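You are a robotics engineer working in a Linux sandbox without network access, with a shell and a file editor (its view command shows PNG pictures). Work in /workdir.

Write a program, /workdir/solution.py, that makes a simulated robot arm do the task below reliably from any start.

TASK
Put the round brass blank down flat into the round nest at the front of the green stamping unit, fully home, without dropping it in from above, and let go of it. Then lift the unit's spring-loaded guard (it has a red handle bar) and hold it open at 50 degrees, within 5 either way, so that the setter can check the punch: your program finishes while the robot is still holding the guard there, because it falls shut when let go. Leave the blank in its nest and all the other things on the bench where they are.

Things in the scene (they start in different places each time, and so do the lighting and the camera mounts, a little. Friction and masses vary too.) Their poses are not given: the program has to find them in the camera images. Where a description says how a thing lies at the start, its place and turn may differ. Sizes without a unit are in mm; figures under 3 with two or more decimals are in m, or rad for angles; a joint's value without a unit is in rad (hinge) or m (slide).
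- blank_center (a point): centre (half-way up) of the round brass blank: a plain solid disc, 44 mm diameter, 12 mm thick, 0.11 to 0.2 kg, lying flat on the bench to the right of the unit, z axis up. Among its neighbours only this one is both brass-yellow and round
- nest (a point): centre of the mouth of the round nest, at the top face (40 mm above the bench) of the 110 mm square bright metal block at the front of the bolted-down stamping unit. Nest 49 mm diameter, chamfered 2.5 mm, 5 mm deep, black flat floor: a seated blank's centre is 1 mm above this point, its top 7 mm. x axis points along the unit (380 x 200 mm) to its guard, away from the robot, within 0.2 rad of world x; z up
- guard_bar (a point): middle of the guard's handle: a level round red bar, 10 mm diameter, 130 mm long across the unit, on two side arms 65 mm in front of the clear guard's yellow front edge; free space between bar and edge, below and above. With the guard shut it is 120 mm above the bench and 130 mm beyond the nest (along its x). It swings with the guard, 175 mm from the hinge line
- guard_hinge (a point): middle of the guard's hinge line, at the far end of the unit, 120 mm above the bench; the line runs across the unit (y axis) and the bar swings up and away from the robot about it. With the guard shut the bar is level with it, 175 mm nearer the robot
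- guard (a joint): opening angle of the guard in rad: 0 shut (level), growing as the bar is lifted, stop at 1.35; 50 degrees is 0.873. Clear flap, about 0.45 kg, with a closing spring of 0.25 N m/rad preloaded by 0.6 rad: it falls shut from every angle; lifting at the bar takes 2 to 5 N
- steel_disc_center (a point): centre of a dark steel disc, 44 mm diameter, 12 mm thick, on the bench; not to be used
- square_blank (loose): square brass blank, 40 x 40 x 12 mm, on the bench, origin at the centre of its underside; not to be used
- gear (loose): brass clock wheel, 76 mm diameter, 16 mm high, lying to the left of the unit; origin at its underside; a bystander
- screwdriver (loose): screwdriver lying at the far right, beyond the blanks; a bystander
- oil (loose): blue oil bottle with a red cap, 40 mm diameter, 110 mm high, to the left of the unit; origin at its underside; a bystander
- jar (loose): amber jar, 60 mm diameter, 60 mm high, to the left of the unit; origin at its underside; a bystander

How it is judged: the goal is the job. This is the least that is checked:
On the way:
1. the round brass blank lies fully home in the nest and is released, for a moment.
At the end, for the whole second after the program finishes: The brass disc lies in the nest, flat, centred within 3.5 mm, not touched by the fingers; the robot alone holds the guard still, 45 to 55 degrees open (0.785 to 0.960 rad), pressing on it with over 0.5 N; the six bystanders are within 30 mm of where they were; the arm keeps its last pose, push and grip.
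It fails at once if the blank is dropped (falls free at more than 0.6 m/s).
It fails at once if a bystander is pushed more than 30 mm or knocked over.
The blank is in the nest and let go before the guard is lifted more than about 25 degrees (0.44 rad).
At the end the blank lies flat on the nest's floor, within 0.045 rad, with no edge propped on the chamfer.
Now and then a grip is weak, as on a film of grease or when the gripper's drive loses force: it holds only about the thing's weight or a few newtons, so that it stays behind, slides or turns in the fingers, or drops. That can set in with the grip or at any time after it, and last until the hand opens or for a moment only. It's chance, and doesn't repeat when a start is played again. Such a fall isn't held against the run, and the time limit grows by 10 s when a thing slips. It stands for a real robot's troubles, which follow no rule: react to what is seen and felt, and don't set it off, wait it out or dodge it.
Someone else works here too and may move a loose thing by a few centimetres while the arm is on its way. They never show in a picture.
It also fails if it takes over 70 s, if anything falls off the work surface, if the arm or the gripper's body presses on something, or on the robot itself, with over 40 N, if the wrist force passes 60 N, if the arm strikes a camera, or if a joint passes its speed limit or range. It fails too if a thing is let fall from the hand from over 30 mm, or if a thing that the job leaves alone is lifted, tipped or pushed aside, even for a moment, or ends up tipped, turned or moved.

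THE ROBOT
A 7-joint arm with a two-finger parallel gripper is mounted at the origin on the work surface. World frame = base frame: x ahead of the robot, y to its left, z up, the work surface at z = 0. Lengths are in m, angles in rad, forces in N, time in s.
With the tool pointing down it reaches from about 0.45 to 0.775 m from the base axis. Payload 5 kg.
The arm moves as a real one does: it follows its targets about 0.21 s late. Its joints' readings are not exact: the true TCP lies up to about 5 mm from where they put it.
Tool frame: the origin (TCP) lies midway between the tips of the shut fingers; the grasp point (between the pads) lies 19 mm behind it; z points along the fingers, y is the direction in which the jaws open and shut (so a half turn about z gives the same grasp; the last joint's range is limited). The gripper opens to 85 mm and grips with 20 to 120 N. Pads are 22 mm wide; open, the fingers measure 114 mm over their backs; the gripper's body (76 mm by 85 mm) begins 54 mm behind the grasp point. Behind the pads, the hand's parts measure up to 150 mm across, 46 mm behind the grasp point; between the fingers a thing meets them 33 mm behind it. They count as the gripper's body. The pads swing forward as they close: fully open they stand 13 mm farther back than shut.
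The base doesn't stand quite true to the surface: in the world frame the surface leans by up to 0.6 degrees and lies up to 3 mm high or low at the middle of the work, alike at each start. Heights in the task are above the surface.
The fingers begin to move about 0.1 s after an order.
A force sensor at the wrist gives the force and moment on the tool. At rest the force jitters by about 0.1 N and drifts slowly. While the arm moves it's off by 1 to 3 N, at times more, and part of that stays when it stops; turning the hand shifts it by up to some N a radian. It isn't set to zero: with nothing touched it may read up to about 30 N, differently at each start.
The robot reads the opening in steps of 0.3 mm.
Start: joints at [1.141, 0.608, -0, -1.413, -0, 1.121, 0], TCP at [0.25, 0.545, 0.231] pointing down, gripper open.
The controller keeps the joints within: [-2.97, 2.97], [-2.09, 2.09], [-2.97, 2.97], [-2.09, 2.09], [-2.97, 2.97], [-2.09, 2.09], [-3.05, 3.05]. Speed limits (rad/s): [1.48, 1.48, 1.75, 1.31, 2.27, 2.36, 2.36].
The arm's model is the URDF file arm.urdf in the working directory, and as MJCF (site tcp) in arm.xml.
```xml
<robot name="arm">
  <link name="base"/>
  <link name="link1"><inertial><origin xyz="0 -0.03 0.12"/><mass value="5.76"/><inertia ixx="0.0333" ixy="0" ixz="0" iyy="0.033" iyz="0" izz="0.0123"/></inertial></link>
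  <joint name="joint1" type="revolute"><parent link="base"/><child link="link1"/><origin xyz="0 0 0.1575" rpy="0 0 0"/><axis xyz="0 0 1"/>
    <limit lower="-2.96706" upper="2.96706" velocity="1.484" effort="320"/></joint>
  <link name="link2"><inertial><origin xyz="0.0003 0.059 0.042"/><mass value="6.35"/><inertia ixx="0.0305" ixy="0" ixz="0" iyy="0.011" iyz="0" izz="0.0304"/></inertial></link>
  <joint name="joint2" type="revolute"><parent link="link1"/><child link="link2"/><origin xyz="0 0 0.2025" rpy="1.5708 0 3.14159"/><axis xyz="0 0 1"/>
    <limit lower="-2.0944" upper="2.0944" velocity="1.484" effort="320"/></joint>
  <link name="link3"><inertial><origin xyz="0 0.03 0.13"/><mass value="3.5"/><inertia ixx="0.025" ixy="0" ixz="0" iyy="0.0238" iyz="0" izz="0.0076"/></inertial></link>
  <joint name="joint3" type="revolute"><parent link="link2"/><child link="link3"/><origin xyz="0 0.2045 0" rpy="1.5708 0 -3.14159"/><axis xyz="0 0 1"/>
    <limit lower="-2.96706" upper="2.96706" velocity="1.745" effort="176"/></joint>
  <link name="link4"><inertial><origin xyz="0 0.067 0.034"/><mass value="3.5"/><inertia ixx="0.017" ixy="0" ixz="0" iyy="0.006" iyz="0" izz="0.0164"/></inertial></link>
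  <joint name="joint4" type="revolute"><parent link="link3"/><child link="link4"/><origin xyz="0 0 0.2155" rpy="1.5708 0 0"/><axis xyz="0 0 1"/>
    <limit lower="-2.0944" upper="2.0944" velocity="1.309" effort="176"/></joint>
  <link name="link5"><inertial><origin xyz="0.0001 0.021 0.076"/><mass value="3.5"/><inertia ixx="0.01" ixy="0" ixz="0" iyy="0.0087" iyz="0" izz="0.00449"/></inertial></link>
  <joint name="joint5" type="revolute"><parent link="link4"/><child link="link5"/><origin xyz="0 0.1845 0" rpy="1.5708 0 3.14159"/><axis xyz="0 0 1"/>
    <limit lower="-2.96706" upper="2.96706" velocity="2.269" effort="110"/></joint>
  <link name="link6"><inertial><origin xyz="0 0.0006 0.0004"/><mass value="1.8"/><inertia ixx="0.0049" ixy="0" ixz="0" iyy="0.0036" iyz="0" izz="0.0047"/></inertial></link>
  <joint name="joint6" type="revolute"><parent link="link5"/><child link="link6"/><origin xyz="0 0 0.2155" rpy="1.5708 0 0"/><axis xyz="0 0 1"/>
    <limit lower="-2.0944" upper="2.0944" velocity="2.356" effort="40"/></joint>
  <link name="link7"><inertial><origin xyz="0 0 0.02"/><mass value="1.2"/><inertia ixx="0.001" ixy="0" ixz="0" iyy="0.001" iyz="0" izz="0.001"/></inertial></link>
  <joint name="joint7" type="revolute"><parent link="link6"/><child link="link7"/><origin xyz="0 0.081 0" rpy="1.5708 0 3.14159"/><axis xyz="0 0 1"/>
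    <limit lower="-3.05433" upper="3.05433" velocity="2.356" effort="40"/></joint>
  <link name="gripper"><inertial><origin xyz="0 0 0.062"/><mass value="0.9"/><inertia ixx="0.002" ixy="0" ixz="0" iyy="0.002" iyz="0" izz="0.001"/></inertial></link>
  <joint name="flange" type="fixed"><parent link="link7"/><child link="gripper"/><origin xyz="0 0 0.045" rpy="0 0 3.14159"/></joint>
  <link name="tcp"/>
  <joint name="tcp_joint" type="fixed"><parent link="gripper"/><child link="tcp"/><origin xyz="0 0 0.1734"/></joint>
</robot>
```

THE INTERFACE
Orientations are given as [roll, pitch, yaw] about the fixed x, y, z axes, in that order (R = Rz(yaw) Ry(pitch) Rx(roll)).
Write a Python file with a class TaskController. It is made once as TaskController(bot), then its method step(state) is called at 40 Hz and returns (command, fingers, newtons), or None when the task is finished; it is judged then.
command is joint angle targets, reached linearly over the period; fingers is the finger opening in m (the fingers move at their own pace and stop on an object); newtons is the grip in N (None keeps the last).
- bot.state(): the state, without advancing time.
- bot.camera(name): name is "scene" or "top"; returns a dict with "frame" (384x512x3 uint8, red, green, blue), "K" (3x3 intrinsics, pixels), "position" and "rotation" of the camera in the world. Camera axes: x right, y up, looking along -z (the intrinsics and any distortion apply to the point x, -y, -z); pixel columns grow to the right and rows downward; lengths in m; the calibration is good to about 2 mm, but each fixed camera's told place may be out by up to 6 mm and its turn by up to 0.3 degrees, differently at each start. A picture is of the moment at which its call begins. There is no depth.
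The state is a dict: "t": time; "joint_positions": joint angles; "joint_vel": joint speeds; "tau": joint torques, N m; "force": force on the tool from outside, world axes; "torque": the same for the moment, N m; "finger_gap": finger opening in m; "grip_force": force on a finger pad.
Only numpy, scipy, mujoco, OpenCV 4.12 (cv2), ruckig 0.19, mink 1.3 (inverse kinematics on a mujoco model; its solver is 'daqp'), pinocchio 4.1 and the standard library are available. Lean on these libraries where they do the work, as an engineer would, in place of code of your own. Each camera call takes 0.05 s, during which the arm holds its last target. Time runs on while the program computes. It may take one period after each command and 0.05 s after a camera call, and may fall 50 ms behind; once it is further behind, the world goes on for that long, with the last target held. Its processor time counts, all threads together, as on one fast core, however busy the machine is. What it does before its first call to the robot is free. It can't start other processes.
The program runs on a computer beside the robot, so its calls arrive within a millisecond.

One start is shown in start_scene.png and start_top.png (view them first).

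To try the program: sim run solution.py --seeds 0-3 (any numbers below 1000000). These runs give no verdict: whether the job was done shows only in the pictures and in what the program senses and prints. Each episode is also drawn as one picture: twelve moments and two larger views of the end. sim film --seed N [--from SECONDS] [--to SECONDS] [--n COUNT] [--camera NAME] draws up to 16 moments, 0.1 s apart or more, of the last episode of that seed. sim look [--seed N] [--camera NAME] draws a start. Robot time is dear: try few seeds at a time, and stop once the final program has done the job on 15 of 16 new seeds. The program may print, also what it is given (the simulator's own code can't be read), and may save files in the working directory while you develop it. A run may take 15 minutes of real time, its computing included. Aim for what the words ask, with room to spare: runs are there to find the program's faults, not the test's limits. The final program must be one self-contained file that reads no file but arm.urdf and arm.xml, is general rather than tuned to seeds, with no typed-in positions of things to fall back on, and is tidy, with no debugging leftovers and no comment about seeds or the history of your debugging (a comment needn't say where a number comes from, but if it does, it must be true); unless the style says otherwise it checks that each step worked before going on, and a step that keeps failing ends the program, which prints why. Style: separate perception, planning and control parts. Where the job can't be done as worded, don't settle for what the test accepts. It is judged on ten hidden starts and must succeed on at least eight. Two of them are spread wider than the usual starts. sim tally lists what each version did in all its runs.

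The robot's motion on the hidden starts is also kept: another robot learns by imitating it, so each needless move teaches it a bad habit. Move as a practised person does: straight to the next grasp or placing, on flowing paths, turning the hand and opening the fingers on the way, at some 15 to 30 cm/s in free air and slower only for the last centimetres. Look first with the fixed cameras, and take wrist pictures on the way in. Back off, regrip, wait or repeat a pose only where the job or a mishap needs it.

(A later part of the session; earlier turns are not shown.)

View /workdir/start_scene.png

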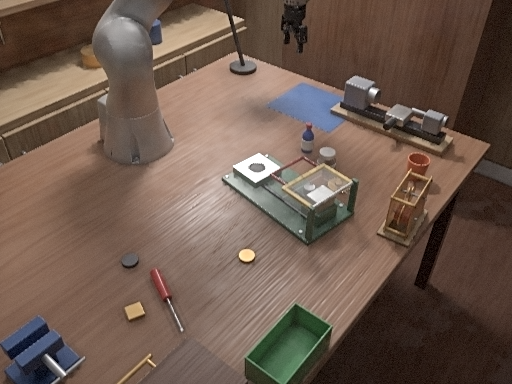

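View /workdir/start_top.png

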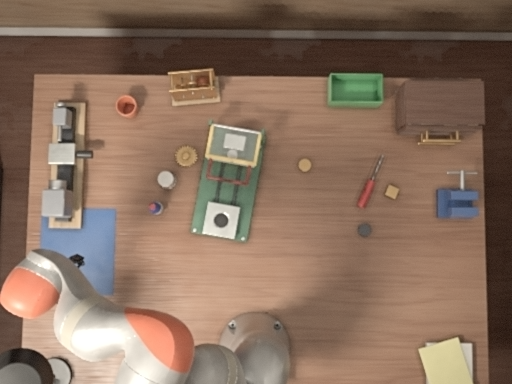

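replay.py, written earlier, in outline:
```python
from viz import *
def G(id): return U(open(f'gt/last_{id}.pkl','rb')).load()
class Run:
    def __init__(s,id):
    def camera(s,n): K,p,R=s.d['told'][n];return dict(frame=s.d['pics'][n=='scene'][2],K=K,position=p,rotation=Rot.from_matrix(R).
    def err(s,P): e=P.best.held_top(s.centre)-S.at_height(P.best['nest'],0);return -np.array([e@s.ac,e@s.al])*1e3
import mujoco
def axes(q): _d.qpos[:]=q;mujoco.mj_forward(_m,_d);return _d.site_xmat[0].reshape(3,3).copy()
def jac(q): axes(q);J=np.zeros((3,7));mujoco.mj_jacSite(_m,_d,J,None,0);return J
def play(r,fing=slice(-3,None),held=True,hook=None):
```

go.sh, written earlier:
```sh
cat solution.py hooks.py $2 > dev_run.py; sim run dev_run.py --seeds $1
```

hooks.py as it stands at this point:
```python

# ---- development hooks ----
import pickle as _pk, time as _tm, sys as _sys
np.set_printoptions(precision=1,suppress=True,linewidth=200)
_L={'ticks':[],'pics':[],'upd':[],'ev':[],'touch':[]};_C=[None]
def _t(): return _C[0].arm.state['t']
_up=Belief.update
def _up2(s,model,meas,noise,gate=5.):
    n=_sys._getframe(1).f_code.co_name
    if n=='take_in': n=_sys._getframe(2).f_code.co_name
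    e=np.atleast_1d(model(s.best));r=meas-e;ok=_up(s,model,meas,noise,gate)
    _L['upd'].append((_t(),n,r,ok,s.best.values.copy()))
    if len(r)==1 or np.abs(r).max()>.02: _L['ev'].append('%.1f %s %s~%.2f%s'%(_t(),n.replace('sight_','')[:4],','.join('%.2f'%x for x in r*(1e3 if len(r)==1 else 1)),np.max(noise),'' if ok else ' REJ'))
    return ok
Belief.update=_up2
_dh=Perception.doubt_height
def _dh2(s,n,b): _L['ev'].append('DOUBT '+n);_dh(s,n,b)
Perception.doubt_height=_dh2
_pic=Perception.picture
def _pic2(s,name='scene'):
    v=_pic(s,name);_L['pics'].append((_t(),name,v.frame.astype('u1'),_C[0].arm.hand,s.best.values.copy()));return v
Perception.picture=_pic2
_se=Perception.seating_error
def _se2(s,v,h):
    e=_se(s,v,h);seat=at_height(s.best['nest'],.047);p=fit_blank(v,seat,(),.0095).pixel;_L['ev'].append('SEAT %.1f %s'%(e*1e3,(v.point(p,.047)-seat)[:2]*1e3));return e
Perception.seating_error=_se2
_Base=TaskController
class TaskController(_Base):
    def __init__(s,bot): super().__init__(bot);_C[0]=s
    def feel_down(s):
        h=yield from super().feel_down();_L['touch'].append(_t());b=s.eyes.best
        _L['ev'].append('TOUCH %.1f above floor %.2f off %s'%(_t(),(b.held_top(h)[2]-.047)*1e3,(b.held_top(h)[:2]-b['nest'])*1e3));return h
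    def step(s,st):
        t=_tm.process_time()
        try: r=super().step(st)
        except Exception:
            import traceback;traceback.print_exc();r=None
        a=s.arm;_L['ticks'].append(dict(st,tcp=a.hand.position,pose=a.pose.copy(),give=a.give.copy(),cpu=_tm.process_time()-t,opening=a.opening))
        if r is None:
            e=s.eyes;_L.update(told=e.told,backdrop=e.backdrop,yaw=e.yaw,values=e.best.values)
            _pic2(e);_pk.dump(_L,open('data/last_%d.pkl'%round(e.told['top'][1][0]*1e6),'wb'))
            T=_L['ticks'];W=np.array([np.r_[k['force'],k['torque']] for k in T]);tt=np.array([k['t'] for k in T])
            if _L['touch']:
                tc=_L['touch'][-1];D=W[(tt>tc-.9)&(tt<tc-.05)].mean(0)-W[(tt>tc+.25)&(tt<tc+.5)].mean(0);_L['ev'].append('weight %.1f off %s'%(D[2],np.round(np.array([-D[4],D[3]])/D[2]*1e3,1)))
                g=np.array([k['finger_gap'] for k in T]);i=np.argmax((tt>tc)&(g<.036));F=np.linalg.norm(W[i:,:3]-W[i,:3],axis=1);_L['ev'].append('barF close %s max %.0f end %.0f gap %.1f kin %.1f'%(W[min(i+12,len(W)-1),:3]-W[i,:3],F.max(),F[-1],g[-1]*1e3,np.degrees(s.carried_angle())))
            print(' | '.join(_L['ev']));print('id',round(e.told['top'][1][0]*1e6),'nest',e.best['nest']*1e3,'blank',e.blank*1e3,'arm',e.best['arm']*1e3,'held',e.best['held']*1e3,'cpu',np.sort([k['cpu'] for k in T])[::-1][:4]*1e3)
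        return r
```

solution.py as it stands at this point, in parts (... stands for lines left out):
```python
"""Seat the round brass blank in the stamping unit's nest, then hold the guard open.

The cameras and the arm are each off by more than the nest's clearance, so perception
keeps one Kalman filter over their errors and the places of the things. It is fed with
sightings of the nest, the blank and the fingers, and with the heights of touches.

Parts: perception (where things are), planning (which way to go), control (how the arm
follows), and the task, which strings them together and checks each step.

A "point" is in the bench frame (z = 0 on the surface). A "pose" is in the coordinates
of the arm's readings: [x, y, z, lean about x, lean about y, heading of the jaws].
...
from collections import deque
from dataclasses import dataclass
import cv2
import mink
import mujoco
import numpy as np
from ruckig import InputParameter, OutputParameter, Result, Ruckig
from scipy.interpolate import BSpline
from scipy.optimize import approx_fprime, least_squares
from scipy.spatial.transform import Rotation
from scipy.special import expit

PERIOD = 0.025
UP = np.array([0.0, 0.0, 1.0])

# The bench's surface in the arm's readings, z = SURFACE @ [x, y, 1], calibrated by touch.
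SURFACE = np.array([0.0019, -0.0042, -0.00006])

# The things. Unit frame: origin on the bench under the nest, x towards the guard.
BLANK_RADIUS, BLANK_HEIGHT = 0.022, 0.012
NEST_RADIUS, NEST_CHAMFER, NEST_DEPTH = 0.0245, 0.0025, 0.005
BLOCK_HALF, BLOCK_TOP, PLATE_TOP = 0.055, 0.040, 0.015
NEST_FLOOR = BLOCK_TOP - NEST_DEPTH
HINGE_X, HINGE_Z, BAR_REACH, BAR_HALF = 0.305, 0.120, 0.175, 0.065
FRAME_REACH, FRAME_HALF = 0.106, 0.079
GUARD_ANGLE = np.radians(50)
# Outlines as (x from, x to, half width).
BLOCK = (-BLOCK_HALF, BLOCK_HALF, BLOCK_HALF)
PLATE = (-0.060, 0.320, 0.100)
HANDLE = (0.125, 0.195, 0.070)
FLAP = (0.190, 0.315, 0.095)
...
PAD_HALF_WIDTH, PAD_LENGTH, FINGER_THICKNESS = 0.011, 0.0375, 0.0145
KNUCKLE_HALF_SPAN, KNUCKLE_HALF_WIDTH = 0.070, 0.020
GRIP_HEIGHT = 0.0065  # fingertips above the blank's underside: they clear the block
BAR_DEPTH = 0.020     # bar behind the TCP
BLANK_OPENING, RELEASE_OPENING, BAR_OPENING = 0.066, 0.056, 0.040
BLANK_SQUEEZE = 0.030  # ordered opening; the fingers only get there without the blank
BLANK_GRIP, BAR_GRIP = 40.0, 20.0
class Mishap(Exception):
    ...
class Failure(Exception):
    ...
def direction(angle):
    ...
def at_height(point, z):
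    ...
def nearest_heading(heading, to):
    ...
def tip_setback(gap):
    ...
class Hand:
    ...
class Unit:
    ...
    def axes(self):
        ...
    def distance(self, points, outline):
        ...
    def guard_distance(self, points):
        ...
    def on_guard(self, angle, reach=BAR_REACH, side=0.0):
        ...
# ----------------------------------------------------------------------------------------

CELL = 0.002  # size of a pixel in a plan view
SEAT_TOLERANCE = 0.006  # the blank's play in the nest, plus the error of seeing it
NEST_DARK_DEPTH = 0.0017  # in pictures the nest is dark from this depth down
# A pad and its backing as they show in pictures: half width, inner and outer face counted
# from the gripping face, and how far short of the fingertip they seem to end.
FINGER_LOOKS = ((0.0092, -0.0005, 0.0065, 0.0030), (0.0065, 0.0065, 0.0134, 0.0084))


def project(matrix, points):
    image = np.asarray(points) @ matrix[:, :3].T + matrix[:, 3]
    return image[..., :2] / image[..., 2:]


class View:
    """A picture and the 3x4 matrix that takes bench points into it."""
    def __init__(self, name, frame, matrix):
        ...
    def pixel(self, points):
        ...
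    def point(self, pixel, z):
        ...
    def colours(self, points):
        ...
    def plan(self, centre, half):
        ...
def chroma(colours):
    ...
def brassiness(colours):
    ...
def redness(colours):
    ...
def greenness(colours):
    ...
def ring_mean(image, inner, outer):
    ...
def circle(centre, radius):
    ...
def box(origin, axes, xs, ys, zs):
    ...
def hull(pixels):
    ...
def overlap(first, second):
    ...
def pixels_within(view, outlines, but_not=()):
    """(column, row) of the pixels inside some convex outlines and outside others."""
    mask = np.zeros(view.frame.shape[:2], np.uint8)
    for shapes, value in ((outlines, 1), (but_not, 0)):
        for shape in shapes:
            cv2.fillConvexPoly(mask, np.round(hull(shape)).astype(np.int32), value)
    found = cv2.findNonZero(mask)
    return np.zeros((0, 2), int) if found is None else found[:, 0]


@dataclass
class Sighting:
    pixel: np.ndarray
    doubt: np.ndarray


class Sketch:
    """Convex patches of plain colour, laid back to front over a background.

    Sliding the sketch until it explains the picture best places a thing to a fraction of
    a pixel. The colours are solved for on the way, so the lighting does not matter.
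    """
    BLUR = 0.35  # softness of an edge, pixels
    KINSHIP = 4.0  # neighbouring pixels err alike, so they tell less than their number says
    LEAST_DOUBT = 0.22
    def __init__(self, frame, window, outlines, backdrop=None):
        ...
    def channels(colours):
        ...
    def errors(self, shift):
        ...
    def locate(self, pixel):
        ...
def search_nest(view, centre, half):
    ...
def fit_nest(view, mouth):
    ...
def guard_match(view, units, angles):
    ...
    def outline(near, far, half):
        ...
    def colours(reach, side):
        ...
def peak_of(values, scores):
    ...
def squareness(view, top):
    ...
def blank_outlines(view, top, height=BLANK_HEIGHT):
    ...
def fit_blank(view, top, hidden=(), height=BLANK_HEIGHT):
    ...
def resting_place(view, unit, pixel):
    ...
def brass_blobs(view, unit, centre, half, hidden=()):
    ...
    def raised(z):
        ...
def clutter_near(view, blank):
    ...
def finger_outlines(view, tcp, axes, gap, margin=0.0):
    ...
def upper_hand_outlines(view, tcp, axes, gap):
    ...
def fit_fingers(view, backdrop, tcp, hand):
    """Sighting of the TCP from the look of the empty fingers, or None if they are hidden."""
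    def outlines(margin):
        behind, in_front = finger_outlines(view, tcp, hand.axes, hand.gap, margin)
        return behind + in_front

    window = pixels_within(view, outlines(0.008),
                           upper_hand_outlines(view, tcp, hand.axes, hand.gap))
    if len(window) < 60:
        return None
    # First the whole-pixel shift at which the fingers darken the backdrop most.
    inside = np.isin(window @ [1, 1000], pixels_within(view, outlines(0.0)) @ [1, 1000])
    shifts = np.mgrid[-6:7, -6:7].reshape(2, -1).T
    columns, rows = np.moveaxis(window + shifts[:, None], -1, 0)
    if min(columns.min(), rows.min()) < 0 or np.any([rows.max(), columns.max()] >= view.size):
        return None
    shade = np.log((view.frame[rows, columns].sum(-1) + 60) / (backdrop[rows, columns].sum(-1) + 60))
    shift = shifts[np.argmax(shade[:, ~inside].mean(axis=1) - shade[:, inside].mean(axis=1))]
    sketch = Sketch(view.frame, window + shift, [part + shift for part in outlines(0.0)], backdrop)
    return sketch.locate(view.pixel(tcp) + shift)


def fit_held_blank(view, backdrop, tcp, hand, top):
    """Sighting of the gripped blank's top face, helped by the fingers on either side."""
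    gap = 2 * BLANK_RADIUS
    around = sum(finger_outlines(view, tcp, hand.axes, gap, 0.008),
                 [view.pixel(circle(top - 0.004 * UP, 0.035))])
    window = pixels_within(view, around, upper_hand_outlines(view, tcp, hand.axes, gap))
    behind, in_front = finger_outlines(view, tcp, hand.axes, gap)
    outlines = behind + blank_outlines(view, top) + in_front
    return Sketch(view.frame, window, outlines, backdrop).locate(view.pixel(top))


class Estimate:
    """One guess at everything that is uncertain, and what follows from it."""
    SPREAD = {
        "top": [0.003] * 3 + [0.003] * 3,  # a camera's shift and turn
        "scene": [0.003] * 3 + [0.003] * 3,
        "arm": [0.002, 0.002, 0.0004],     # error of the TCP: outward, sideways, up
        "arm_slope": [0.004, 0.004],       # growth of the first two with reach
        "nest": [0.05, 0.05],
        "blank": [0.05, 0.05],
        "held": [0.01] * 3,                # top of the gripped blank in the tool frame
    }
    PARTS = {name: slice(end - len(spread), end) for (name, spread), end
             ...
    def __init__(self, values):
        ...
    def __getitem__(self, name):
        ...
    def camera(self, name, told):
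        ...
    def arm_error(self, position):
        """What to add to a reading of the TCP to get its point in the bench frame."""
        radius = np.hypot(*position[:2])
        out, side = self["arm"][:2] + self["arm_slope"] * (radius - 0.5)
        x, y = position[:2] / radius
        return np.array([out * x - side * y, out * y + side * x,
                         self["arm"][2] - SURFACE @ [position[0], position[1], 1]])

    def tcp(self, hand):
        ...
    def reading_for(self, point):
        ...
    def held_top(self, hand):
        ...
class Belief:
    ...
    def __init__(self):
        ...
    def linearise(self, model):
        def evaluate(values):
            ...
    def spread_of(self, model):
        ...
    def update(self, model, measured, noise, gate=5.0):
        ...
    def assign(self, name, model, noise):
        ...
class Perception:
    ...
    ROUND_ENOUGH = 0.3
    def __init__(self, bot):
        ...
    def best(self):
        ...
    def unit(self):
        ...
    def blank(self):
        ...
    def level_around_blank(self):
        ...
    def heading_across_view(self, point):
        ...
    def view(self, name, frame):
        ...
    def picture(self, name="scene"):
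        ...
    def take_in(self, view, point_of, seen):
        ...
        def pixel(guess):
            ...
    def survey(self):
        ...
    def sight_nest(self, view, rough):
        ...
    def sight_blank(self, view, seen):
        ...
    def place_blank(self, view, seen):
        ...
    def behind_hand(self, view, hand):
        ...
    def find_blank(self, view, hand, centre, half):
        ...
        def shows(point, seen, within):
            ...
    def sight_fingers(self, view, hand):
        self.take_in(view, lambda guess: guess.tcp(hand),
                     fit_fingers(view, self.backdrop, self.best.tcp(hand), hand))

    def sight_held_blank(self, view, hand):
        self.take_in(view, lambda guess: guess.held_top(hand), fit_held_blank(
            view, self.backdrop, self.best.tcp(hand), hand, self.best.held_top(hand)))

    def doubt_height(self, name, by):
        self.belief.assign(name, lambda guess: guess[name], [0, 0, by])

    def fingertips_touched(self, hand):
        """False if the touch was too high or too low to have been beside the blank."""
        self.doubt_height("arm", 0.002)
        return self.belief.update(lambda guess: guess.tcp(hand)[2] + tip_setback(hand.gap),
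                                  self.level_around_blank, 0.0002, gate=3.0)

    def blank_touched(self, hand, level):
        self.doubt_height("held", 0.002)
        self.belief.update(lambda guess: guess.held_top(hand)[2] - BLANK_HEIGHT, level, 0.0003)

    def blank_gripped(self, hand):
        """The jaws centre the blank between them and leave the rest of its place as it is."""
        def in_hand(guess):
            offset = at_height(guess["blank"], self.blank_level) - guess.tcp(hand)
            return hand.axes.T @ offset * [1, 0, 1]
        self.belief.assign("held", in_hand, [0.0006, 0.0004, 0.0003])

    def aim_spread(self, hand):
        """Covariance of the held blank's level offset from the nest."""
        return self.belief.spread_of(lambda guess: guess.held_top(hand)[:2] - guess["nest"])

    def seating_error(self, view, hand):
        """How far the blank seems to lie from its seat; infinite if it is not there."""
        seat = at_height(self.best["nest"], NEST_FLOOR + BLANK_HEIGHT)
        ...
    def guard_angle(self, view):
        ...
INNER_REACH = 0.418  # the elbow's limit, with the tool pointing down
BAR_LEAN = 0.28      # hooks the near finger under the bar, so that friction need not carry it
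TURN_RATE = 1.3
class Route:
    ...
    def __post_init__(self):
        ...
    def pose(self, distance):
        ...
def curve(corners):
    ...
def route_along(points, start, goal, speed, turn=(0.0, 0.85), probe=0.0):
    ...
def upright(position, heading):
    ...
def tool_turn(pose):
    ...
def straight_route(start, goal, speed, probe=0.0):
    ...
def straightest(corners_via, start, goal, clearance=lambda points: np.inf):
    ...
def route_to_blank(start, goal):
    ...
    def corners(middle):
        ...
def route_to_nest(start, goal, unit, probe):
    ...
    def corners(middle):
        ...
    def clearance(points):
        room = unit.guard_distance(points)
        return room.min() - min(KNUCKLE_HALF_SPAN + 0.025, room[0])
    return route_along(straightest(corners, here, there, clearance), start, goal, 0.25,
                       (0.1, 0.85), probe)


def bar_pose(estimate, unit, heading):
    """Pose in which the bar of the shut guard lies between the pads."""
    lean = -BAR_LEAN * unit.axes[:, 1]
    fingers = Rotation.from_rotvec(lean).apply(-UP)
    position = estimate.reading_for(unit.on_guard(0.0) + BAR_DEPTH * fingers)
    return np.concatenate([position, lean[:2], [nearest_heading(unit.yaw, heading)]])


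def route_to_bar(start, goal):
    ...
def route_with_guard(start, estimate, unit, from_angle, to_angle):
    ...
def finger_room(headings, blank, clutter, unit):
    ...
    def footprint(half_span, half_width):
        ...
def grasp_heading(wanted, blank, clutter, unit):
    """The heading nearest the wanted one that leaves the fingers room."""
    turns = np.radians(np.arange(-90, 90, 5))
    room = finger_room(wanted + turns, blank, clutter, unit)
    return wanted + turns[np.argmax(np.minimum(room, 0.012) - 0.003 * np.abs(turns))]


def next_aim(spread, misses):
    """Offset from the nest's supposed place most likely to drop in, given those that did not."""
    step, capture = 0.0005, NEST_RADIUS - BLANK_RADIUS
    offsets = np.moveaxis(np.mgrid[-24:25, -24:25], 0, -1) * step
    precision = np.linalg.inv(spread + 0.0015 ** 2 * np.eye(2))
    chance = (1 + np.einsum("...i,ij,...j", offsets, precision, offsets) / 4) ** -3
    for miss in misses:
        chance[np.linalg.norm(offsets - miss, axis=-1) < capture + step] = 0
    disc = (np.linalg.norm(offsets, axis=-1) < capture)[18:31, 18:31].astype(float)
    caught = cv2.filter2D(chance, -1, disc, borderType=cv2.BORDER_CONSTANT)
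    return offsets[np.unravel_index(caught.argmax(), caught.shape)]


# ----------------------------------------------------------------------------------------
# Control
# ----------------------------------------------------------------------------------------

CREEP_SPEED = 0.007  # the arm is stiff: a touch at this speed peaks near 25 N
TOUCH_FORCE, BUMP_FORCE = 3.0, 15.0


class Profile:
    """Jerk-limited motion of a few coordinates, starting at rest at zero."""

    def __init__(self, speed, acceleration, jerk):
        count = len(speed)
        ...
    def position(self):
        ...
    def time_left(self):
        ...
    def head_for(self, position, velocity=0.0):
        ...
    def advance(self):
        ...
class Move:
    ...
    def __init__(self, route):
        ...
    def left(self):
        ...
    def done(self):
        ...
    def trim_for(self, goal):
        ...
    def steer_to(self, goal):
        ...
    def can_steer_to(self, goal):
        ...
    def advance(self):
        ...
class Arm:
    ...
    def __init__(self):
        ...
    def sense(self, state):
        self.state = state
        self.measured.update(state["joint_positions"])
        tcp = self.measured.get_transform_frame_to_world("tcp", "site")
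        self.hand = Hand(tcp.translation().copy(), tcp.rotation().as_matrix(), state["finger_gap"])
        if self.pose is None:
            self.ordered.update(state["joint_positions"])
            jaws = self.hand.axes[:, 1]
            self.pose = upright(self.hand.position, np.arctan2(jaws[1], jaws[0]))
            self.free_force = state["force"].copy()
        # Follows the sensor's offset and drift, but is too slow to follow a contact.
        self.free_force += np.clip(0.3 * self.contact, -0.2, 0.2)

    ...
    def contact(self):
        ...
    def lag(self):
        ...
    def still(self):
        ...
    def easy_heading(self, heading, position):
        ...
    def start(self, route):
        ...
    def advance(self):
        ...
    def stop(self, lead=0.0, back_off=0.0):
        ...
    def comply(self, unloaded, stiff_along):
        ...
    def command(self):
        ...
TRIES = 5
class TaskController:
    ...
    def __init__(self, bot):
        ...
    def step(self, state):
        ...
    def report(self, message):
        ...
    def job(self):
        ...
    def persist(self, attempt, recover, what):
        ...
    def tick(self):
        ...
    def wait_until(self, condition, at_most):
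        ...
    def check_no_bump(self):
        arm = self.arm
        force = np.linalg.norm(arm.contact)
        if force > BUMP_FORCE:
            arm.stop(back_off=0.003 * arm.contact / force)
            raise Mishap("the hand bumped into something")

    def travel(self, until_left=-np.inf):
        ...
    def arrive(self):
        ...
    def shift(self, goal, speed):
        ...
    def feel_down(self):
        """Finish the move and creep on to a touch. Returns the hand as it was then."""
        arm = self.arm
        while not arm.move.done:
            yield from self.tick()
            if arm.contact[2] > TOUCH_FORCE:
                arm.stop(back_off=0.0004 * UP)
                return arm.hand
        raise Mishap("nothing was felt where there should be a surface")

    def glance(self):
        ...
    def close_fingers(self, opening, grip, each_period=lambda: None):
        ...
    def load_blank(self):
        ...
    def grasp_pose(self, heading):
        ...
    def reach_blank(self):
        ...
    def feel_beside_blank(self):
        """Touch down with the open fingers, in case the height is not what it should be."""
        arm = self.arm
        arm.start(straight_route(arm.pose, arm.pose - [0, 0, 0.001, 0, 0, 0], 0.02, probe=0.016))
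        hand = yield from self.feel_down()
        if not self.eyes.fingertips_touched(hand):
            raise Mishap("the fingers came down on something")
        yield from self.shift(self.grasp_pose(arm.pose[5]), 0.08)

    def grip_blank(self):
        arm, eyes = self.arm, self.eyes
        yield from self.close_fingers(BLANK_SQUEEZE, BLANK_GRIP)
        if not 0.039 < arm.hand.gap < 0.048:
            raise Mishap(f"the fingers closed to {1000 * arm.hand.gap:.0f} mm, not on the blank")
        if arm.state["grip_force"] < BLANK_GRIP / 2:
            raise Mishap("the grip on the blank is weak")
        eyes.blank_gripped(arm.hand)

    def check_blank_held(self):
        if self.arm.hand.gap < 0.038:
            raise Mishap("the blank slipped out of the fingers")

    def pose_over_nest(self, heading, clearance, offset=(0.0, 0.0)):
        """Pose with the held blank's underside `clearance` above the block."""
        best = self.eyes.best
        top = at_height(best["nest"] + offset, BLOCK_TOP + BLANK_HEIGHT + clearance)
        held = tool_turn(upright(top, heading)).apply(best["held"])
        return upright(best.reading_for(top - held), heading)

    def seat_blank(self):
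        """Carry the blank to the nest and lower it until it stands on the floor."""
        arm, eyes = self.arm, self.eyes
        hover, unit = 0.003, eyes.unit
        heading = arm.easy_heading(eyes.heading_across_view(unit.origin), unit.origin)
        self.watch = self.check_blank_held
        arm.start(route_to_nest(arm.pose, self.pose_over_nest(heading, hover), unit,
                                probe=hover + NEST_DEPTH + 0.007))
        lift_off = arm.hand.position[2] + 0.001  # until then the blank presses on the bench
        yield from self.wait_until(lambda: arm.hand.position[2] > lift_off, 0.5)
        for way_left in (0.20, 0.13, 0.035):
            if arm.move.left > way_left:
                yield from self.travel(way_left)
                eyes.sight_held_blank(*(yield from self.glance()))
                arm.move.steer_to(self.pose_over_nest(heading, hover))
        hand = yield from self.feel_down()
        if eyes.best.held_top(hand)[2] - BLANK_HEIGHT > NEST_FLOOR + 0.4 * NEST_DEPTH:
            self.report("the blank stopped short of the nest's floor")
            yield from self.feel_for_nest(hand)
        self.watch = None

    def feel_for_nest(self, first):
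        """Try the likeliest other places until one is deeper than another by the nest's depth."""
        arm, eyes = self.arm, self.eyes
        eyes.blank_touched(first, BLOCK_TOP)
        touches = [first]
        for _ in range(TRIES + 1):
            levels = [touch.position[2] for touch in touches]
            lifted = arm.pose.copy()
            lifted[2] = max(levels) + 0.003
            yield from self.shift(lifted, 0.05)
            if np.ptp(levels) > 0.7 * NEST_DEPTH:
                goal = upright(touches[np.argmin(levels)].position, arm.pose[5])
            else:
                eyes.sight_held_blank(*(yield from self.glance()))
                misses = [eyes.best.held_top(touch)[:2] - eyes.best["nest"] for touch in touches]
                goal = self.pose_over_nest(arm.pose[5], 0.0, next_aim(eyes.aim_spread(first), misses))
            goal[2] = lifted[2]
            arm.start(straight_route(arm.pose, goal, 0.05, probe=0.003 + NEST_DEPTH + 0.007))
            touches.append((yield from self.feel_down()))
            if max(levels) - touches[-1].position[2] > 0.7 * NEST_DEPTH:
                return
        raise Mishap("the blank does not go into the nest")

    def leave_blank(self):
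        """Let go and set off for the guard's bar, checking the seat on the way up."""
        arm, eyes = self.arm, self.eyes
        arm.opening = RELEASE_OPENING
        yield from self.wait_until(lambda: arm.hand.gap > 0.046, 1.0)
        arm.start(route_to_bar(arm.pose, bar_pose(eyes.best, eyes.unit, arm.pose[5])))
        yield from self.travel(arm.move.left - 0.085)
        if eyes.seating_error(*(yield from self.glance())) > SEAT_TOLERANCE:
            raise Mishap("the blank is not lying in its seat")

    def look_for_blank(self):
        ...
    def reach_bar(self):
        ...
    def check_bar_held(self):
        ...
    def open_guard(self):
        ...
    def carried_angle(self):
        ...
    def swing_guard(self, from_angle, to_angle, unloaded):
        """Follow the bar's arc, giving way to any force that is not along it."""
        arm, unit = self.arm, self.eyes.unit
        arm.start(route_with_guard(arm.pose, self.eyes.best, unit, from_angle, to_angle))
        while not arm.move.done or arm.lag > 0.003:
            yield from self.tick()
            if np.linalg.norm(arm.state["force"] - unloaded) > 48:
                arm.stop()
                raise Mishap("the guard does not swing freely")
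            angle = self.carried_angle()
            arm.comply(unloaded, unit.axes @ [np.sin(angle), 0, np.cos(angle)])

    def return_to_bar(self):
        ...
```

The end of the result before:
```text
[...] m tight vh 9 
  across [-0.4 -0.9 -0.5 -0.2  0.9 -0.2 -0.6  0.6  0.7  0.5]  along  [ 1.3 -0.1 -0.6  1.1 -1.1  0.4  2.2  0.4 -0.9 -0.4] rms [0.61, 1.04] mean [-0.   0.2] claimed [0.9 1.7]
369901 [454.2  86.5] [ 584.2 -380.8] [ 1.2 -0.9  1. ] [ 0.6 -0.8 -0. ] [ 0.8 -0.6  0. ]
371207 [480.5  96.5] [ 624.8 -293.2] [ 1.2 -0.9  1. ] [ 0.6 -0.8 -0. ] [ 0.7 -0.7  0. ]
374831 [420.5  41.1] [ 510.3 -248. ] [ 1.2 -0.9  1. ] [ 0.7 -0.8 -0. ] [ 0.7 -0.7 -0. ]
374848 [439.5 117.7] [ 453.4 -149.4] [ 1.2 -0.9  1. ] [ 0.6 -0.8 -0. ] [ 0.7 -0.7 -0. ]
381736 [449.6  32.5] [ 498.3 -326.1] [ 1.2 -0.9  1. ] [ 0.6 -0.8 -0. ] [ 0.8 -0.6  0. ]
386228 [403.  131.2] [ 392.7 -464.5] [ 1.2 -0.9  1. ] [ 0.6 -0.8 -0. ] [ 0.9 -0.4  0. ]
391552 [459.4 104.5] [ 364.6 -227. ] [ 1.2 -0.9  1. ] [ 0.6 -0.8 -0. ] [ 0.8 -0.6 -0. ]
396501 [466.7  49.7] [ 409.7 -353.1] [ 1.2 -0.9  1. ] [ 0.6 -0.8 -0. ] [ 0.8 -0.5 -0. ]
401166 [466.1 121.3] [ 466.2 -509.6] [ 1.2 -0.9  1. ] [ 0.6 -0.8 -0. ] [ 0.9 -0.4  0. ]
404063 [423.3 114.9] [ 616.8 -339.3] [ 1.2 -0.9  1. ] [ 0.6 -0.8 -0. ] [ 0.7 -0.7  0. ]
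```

```bash
cd /workdir && cat > an12.py <<'E'
from replay import *
for id in IDS+['383151','404554']:
    d=G(id);T=d['ticks'];tt=np.array([k['t'] for k in T]);W=np.array([k['force'] for k in T]);Z=np.array([k['pose'][2] for k in T]);H=np.array([k['tcp'][2] for k in T])
    for tc in d['touch'][:2]:
        i=np.argmin(abs(tt-tc));j=i-2
        while abs(Z[j-1]-Z[j]-.007*.025)<2e-5: j-=1
        print(id,'z0 %.1f hand %.1f'%(Z[j]*1e3,H[j]*1e3),W[j-8:i+2:2,2]-W[j+8,2])
d=G('404554');T=d['ticks']
for k in T[::4]:
    if 4.5<k['t']<9: print('%.2f'%k['t'],k['tcp']*1e3,k['force'],'%.1f %.1f'%(k['finger_gap']*1e3,k['grip_force']))
cv2.imwrite('/tmp/n.png',grid(crops(d,7)[3:],4))
E
python an12.py
```

View /tmp/n.png

```text
369901 z0 48.5 hand 56.3 [ 0.7 -0.   0.2  0.1  0.4  0.1 -0.7  0.1  0.  -0.5 -0.3 -0.5 -0.6 -0.6 -0.4 -0.  -0.3 -0.3 -0.3 -0.1  0.  -0.2 -0.3 -0.5 -0.2 -0.1 -0.  -0.1  0.  -0.2 -0.1 -0.1 14. ]
371207 z0 48.6 hand 56.6 [ 0.2 -0.3  0.   1.2 -0.2 -0.4 -0.3  0.2  0.  -0.3  0.  -0.   0.1 -0.1  0.1  0.1  0.3  0.2  0.3  0.3  0.2  0.4  0.3  0.1  0.4  0.4  0.1  0.2  0.  -0.1  0.2  0.1 16.5]
374831 z0 48.7 hand 57.2 [ 0.7  2.1  1.2 -0.4  0.1 -0.2  0.3  0.2  0.   0.6  0.2  0.3  0.4  0.7  0.7  0.7  0.9  0.8  0.5  0.5  0.8  0.7  0.8  0.7  0.6  0.7  0.6  0.8  0.8  0.7  0.6  1.  21.8]
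374848 z0 48.3 hand 56.5 [ 1.   1.6  1.4  0.5  0.1  0.3  0.1  0.3  0.   0.6  0.4  0.4  0.7  0.5  0.5  0.5  0.5  0.7  0.2  0.5  0.3  0.6  0.2  0.4  0.4  0.4  0.8  0.9  0.7  0.9  0.7 17.2]
381736 z0 48.7 hand 57.0 [ 1.1  1.5  0.6  0.5  0.1 -0.5 -0.5 -0.5  0.   0.3  0.5  0.5  0.5  0.3  0.5  0.5  0.7  0.2  0.2  0.4  0.6  0.5  0.7  0.8  0.4  0.5  0.5  0.6  0.4  0.4  0.3  0.3  0.3  6.8]
386228 z0 48.1 hand 55.1 [ 0.4  0.6  1.   0.2  0.1  0.3  0.4  0.1  0.   0.   0.3  0.2  0.3  0.5  0.2  0.5  0.2  0.4  0.5  0.3  0.1  0.4  0.3  0.2  0.3  0.6  0.7  0.4  0.8  0.5  0.7  0.5 15.5]
391552 z0 48.1 hand 56.1 [ 0.5  1.1  0.4  0.1 -0.7 -0.6 -0.3 -0.2  0.   0.2 -0.1  0.   0.3 -0.  -0.1 -0.2  0.2  1.5  2.9  3.9  5.5]
391552 z0 47.3 hand 47.2 [-0.  -0.1 -0.1 -0.  -0.3 -0.2 -0.2  0.1  0.  -0.1 -0.  -0.1  0.1  0.1 -0.1  0.2  0.3  0.1  0.5  0.4  0.2  0.4  0.2  0.3  0.5  0.4 -0.   0.4 10.3]
396501 z0 48.7 hand 56.5 [ 0.5  1.   1.1  1.2 -0.5 -0.1 -0.1  0.   0.   0.3  0.3  0.4  0.2  0.5  0.5  0.4  0.3  0.2  1.6  3.2  4.5]
396501 z0 47.7 hand 47.6 [ 0.   0.  -0.1 -0.1 -0.1 -0.3  0.   0.2  0.   0.  -0.   0.2  0.  -0.  -0.   0.2  0.2  0.3  0.3  0.4  0.3  0.4  0.2 -0.   0.   0.3  0.3  0.2  0.2 11.8]
401166 z0 48.3 hand 55.4 [ 0.6 -0.1  0.8  0.4 -0.1 -0.2  0.1  0.1  0.   0.4  0.5  0.3  0.1  0.6  0.4  0.4  0.4  0.6  2.6  5.1]
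401166 z0 47.5 hand 47.6 [-0.1 -0.5 -0.3 -0.2 -0.3 -0.5 -0.1 -0.3  0.  -0.  -0.1  0.2 -0.2 -0.1  0.   1.4  6.5]
404063 z0 48.4 hand 56.4 [ 0.6  0.3  1.   0.3 -0.   0.4  0.2 -0.   0.   0.1  0.1  0.3  0.5  0.6  0.5  0.3  0.1  0.1  0.4  0.3  0.3  0.4  0.3  0.3  0.2  0.2  0.1  0.2  0.4  0.4  0.5  0.2 15.5]
383151 z0 47.8 hand 55.3 [ 2.   0.6  0.8  0.6  0.6 -0.2  0.5  0.2  0.   0.4  0.2  0.3  0.2  0.5  0.3  0.3  0.5  2.   3.8  5.4]
383151 z0 47.3 hand 47.2 [-0.1 -0.2  0.1 -0.2  0.1 -0.1 -0.2 -0.1  0.  -0.2  0.2 -0.  -0.  -0.1 -0.3  1.6  4.4]
404554 z0 48.1 hand 56.1 [ 1.   0.4  0.5  0.6 -0.3 -0.   0.3  0.4  0.   0.1  0.3  0.6  0.3  0.5  0.2  0.4  0.5  0.4  0.6  1.1  0.7  0.7  3.5  3.5  4.6  4.3  4.8  5.   4.9  5.5  5.5  5.8  4.9  4.7  4.6  4.8  4.7 19. ]
4.60 [ 543.3 -162.6    6.4] [-4.4 -1.3 18.3] 41.6 38.4
4.70 [ 543.3 -162.7    6.4] [-4.7 -1.2 19. ] 41.6 38.4
4.80 [ 543.2 -162.6    6.3] [-0.9 -2.1  1.8] 41.3 42.4
4.90 [ 543.  -162.5    7.5] [-1.  -2.3  0.8] 42.0 30.4
5.00 [ 542.9 -162.1   11.7] [-0.9 -2.2  0.8] 42.0 27.9
5.10 [ 542.2 -160.2   19.3] [-1.3 -3.3  1.4] 42.0 27.8
5.20 [ 540.3 -154.8   29.7] [-0.3 -3.2  0.9] 42.0 27.8
5.30 [ 536.7 -144.1   40.9] [-0.2 -3.4  1.8] 42.0 27.8
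5.40 [ 531.1 -127.7   50.6] [-0.  -3.3  3.1] 42.0 27.8
5.50 [ 524.  -107.4   57.5] [-1.  -2.4  2.2] 42.0 27.8
5.60 [516.2 -85.2  61.7] [-0.8 -3.4 -0.5] 42.0 27.8
5.70 [508.2 -62.2  64.2] [-1.  -2.6  1.5] 42.0 27.8
5.80 [500.4 -38.7  65.8] [-1.5 -2.2  1.7] 42.0 27.8
5.90 [493.2 -14.9  67. ] [-1.3 -1.7  0.6] 42.0 27.8
6.05 [483.5  21.1  68.3] [-1.3 -2.   2.1] 42.0 27.8
6.15 [477.7  45.5  68.9] [-0.9 -2.5  1.9] 42.0 27.8
6.30 [470.   84.   69.5] [-1.6 -3.   2.3] 42.0 27.8
6.40 [465.7 108.8  69.6] [-0.6 -3.6  1.2] 42.0 27.8
6.50 [461.5 134.1  69.2] [-0.8 -2.3  0.8] 42.0 27.8
6.65 [456.  168.7  66.9] [-1.8 -1.   1.2] 42.0 27.8
6.75 [453.2 186.7  64. ] [-1.8 -1.1  1.8] 42.0 27.8
6.85 [450.8 200.3  59.8] [-1.9 -0.5  1.6] 42.0 27.8
6.95 [449.1 208.6  55. ] [-1.8 -0.6  1.3] 42.0 27.8
7.05 [448.3 212.7  51.3] [-1.6 -1.6  1.2] 42.0 27.8
7.15 [447.9 214.4  49.1] [-1.2 -1.9  1. ] 42.0 27.8
7.25 [447.8 215.1  47.8] [-1.1 -2.4  1.6] 42.0 27.8
7.35 [447.8 215.4  46.8] [-1.  -2.2  1.4] 42.0 27.8
7.45 [447.8 215.5  46. ] [-1.3 -2.2  1.5] 42.0 27.8
7.55 [447.8 215.5  45.3] [-1.4 -2.2  1.8] 42.0 27.8
7.65 [447.7 215.5  44.6] [-1.4 -2.5  2.2] 42.0 27.9
7.75 [447.7 215.5  43.9] [-1.4 -1.9  1.9] 42.0 22.8
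7.85 [447.8 215.6  43.2] [-1.4 -2.9  4.9] 42.0 16.9
7.95 [447.8 215.5  42.5] [-1.7 -3.   5.6] 41.6 27.0
8.05 [447.8 215.6  41.9] [-1.9 -2.7  6.1] 41.6 30.2
8.15 [447.8 215.6  41.2] [-1.9 -2.8  6.5] 41.6 33.1
8.25 [447.8 215.5  40.5] [-1.9 -2.9  6.6] 41.6 35.8
8.35 [447.8 215.6  39.8] [-2.  -2.5  6.1] 42.0 29.5
8.45 [447.8 215.6  39.1] [-1.8 -2.8  6.1] 42.3 27.9
8.55 [447.8 215.6  38.4] [-2.3 -3.1 12.4] 42.3 30.9
8.65 [448.1 215.7  38.2] [-1.8 -2.2 16.5] 42.7 26.1
8.75 [447.9 215.6  38.5] [-1.3 -2.2  1.5] 42.7 18.4
8.85 [447.8 215.5  38.9] [-1.2 -2.1  1.4] 42.7 21.7
8.95 [447.8 215.5  39.1] [-1.3 -2.   1.4] 42.3 27.6
```

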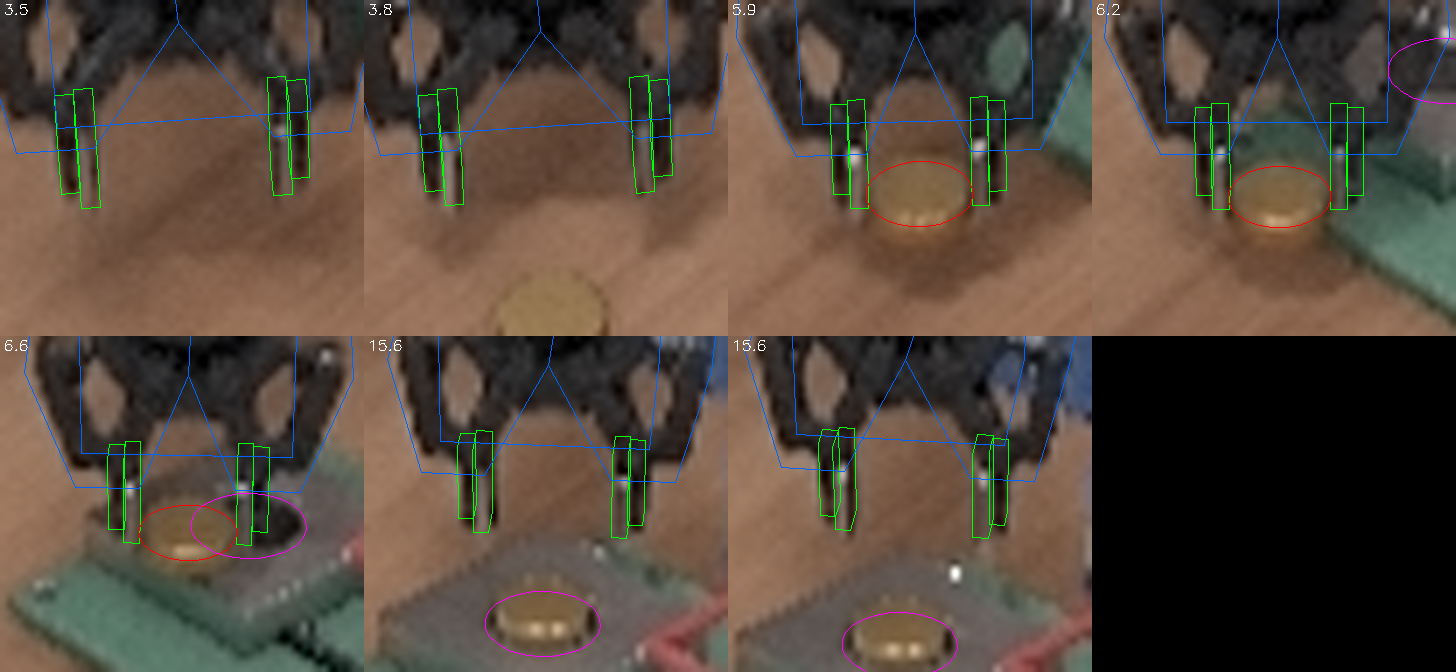

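```bash
cd /workdir && cp solution.py old_v12.py && cat > p20.py <<'E'
s=open('solution.py').read()
def rep(a,b):
    global s
    assert s.count(a)==1,(s.count(a),a);s=s.replace(a,b)
def between(a,b,new):
    global s
    i=s.index(a);j=s.index(b,i);s=s[:i]+new+s[j:]
rep('''sightings of the nest, the blank and the fingers, and with the heights of touches.''','''sightings of the nest, the blank and the fingers. Touch tells whether the blank is home.''')
rep('''SURFACE = np.array([0.0019, -0.0042, -0.00006])
''','''SURFACE = np.array([0.0019, -0.0042, -0.00006])
# The TCP's usual error (outward, sideways) at 0.5 m reach, and its growth with reach,
# calibrated against the cameras and the nest's walls. The filter refines both.
ARM_ERROR, ARM_ERROR_SLOPE = np.array([-0.0015, -0.0016]), np.array([-0.0025, -0.0041])
''')
rep('''        "arm": [0.002, 0.002, 0.0004],     # error of the TCP: outward, sideways, up
        "arm_slope": [0.004, 0.004],       # growth of the first two with reach
''','''        "arm": [0.0015, 0.0015, 0.0004],   # further error of the TCP: outward, sideways, up
        "arm_slope": [0.003, 0.003],       # growth of the first two with reach
''')
rep('''        out, side = self["arm"][:2] + self["arm_slope"] * (radius - 0.5)
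''','''        slope = ARM_ERROR_SLOPE + self["arm_slope"]
        out, side = ARM_ERROR + self["arm"][:2] + slope * (radius - 0.5)
''')
rep('''    pixel: np.ndarray
    doubt: np.ndarray
''','''    pixel: np.ndarray
    doubt: np.ndarray

    def unsure_of_row(self, by):
        return Sighting(self.pixel, np.hypot(self.doubt, [0.0, by]))
''')
rep('''FINGER_LOOKS = ((0.0092, -0.0005, 0.0065, 0.0030), (0.0065, 0.0065, 0.0134, 0.0084))
''','''FINGER_LOOKS = ((0.0092, -0.0005, 0.0065, 0.0030), (0.0065, 0.0065, 0.0134, 0.0084))
# Where the fingers seem to end depends on the light, so their row tells less than their column.
FINGER_ROW_DOUBT, HELD_ROW_DOUBT = 0.7, 1.5
''')
rep('''    return sketch.locate(view.pixel(tcp) + shift)
''','''    return sketch.locate(view.pixel(tcp) + shift).unsure_of_row(FINGER_ROW_DOUBT)
''')
rep('''    return Sketch(view.frame, window, outlines, backdrop).locate(view.pixel(top))
''','''    sketch = Sketch(view.frame, window, outlines, backdrop)
    return sketch.locate(view.pixel(top)).unsure_of_row(HELD_ROW_DOUBT)
''')
between('''    def doubt_height(self''','''    def blank_gripped''','''    def fingertips_touched(self, hand):
        """Take the arm's height from a touch beside the blank. False if it cannot be that."""
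        self.belief.assign("arm", lambda guess: guess["arm"], [0, 0, 0.002])
        return self.belief.update(lambda guess: guess.tcp(hand)[2] + tip_setback(hand.gap),
                                  self.level_around_blank, 0.0002, gate=3.0)

''')
rep('''    def aim_spread(self, hand):
''','''    def height_over_floor(self, hand):
        """Height of the held blank's underside above the nest's floor."""
        return self.best.held_top(hand)[2] - BLANK_HEIGHT - NEST_FLOOR

    def aim(self, hand):
        """The held blank's level offset from the nest."""
        return self.best.held_top(hand)[:2] - self.best["nest"]

    def aim_spread(self, hand):
''')
rep('''        """Covariance of the held blank's level offset from the nest."""
''','''        """Covariance of the aim."""
''')
between('''def next_aim(''','''    disc = ''','''def next_aim(spread, misses):
    """The aim most likely to drop in, given the (aim, slant of the force) of those that did not.

    A blank that lands on the rim tips, and pushes the hand towards the hole.
    """
    step, capture = 0.0005, NEST_RADIUS - BLANK_RADIUS
    offsets = np.moveaxis(np.mgrid[-24:25, -24:25], 0, -1) * step
    precision = np.linalg.inv(spread + 0.001 ** 2 * np.eye(2))
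    chance = (1 + np.einsum("...i,ij,...j", offsets, precision, offsets) / 4) ** -3
    for aim, slant in misses:
        chance *= 0.1 + expit(10 * (offsets - aim) @ slant / capture)
        chance[np.linalg.norm(offsets - aim, axis=-1) < capture + step] = 0
''')
rep('''TOUCH_FORCE, BUMP_FORCE = 3.0, 15.0
''','''LIGHT_TOUCH, TOUCH, BUMP = 1.8, 4.0, 15.0  # newtons
''')
rep("force > BUMP_FORCE","force > BUMP")
rep('''        self.free_force += np.clip(0.3 * self.contact, -0.2, 0.2)
''','''        pace = 0.02 if self.feeling else 0.2
        self.free_force += np.clip(0.3 * self.contact, -pace, pace)

    @property
    def feeling(self):
        """Whether the hand moves so little that the force reading is steady."""
        return (self.move is None or self.move.creeping) and self.lag < 0.004
''')
rep('''            if arm.contact[2] > TOUCH_FORCE:
''','''            if arm.contact[2] > (LIGHT_TOUCH if arm.feeling else TOUCH):
''')
between('''        hand = yield from self.feel_down()
        if eyes.best.held_top''','''    def leave_blank''','''        hand = yield from self.feel_down()
        if eyes.height_over_floor(hand) > FLOOR_TOLERANCE:
            self.report("the blank stopped short of the nest's floor")
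            yield from self.feel_for_nest(hand)
        self.watch = None

    def feel_slant(self):
        """How the force of the touch just made slants in the direction the blank can tip."""
        force, tipping = np.zeros(3), self.arm.hand.axes[:, 0]
        for _ in range(3):
            yield from self.tick()
            force += self.arm.contact / 3
        return tipping[:2] * (force @ tipping) / max(force[2], LIGHT_TOUCH)

    def feel_for_nest(self, hand):
        """Try the likeliest other aims until the blank sinks to the floor.

        It may have slid in the fingers, so sinking deeper than on the rim counts as well.
        """
        arm, eyes = self.arm, self.eyes
        misses, heights = [], []
        for _ in range(TRIES):
            misses.append((eyes.aim(hand), (yield from self.feel_slant())))
            heights.append(eyes.height_over_floor(hand))
            rim = max(heights)
            if min(heights) < rim - NEST_DEPTH + FLOOR_TOLERANCE:
                aim = misses[np.argmin(heights)][0]
            else:
                aim = next_aim(eyes.aim_spread(hand), misses)
            goal = self.pose_over_nest(arm.pose[5], max(rim - NEST_DEPTH, 0) + 0.002, aim)
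            arm.start(route_hopping(arm.pose, goal, probe=rim + 0.010))
            yield from self.wait_until(lambda: arm.move.creeping, 2.0)
            hand = yield from self.feel_down()
            if eyes.height_over_floor(hand) < max(rim - NEST_DEPTH, 0) + FLOOR_TOLERANCE:
                return
        raise Mishap("the blank does not go into the nest")

''')
rep('''def bar_pose(''','''def route_hopping(start, goal, probe):
    """A little hop to a place nearby, ending straight down."""
    here, there = start[:3], goal[:3]
    height = max(here[2], there[2]) + 0.002
    points = curve([here, at_height(here, height), at_height(there, height), there])
    return route_along(points, start, goal, 0.03, probe=probe)


def bar_pose(''')
rep('''TRIES = 5
''','''TRIES = 5
FLOOR_TOLERANCE = 0.0015  # the chamfer holds a blank at least 2.5 mm above the floor
''')
rep('''        while not arm.move.done or arm.lag > 0.003:
''','''        while not (arm.move.done and (arm.lag < 0.003 or arm.still)):
''')
open('solution.py','w').write(s)
h=open('hooks.py').read()
i=h.index('_dh=Perception');j=h.index('_pic=Perception');h=h[:i]+h[j:]
h=h.replace("    def step(s,st):","    def feel_slant(s):\n        r=yield from super().feel_slant();_L['ev'].append('slant%% %s'%(r*100));return r\n    def step(s,st):")
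open('hooks.py','w').write(h)
E
python p20.py && python replay.py | head -4 && sh go.sh 12,15,19,21
```

```text
['369901', '371207', '374831', '374848', '381736', '386228', '391552', '396501', '401166', '404063']
as run 
 across [-0.6 -1.  -0.5 -0.1  0.8 -0.2 -0.6  1.   0.8  0.5] 
 along  [ 1.3  0.1 -0.4  0.9 -1.1 -0.5  2.2  0.1  0.3 -0.4] rms [0.68, 0.97] mean [0.  0.2]
seed 12: ran (15.16 s, 0.16 s of it while the program computed)
  peaks (forces smoothed over 0.04 s; joint_speed as a share of its limit): {'wrist_N': 17.71, 'joint_speed': 0.61}
  printed:
    13.8 s: blank seated, guard held at 48.5 degrees
    0.0 nest -0.04,-0.02~0.23 | 0.0 nest -1.05,3.92~0.25 | 0.0 blan 0.40,-0.20~0.25 | 3.8 fing 1.53,0.27~0.75 | 4.0 fing 0.04,0.10~0.75 | 4.2 fing 0.08,-0.08~0.76 | 6.9 held 0.58,0.43~1.54 | 7.2 held 0.03,-0.07~1.53 | 7.6 held 0.07,1.02~1.55 | TOUCH 9.1 above floor 0.64 off [-0. -0.] | SEAT 1.8 [ 1.1 -1.4] | weight -1.1 off [4.7 5.4] | barF close [ 2.4 -0.3  0.6] max 15 end 5 gap 9.3 kin 49.1
    id 383151 nest [376.1 212.6] blank [ 448.9 -297.7   12. ] arm [ 0.9 -0.2  0. ] held [-0.3 -0.2 -7.1] cpu [255.2  37.4  32.9  25.3]
seed 15: ran (14.87 s, 0.1 s of it while the program computed)
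  peaks (forces smoothed over 0.04 s; joint_speed as a share of its limit): {'wrist_N': 40.8, 'joint_speed': 0.58}
  printed:
    13.5 s: blank seated, guard held at 50.0 degrees
    0.0 nest 0.09,0.03~0.23 | 0.0 nest 0.94,0.96~0.28 | 0.0 blan -0.13,-0.13~0.25 | 3.3 fing 0.88,-1.85~0.80 | 3.5 fing -0.19,-0.19~0.78 | 3.8 fing -0.30,0.17~0.86 | 5.9 held -0.35,1.31~1.53 | 6.2 held -0.23,1.23~1.53 | 6.6 held 0.10,0.67~1.53 | TOUCH 8.2 above floor 0.63 off [-0. -0.] | SEAT 3.0 [ 2.1 -2.2] | weight -1.0 off [-2.9  4.7] | barF close [-31.2   6.3   3.1] max 42 end 5 gap 9.3 kin 50.3
    id 404554 nest [447.1 211.7] blank [ 540.5 -162.5   12. ] arm [-0.6  0.8  0. ] held [ 0.3  0.2 -7.1] cpu [281.5  33.6  31.   24. ]
seed 19: ran (14.98 s, 0.16 s of it while the program computed)
  peaks (forces smoothed over 0.04 s; joint_speed as a share of its limit): {'wrist_N': 30.09, 'joint_speed': 0.55}
  printed:
    13.6 s: blank seated, guard held at 47.6 degrees
    0.0 nest 0.31,0.02~0.22 | 0.0 nest -3.42,-0.30~0.24 | 0.0 blan -0.47,-0.22~0.25 | 3.9 fing 1.54,-1.61~0.76 | 4.2 fing -0.28,-0.60~0.75 | 4.4 fing -0.45,0.05~0.80 | 6.6 held -0.52,0.77~1.53 | 6.9 held -0.63,0.85~1.54 | 7.3 held 0.18,1.17~1.54 | TOUCH 8.9 above floor 0.26 off [-0.1 -0. ] | SEAT 1.5 [ 0.8 -1.3] | weight -1.2 off [-4.9  3.8] | barF close [-19.    3.9   2.2] max 42 end 5 gap 9.3 kin 48.3
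    id 396501 nest [467.8  49.2] blank [ 409.4 -352.8   12. ] arm [-1.4  0.8  0. ] held [ 0.5  0.3 -7.2] cpu [243.1  38.8  33.8  30.6]
seed 21: ran (17.07 s, 0.17 s of it while the program computed)
  peaks (forces smoothed over 0.04 s; joint_speed as a share of its limit): {'wrist_N': 18.78, 'joint_speed': 0.58}
  printed:
    15.7 s: blank seated, guard held at 50.1 degrees
    0.0 nest -0.35,-0.27~0.23 | 0.0 nest -3.69,-0.22~0.25 | 0.0 blan 0.33,0.69~0.27 | 4.5 fing 2.01,0.60~0.75 | 4.7 fing 0.09,0.35~0.75 | 5.0 fing 0.09,0.22~0.75 | 8.1 held 0.80,-0.66~1.53 | 8.4 held 0.35,-0.59~1.53 | 8.8 held 0.22,-1.31~1.53 | TOUCH 10.4 above floor -0.05 off [-0. -0.] | SEAT 4.5 [ 3.5 -2.9] | weight -1.1 off [-5.4  1.1] | barF close [-6.1  1.5  1.2] max 15 end 5 gap 9.3 kin 51.9
    id 401166 nest [461.4 121.7] blank [ 462.1 -509.8   12. ] arm [1.9 0.1 0. ] held [-0.8 -0.2 -7.1] cpu [297.4  36.9  33.6  27.4]
seed 12 drawn, picture: /workdir/pics/film_64_12.png
seed 15 drawn, picture: /workdir/pics/film_64_15.png
seed 19 drawn, picture: /workdir/pics/film_64_19.png
seed 21 drawn, picture: /workdir/pics/film_64_21.png
4 run
```

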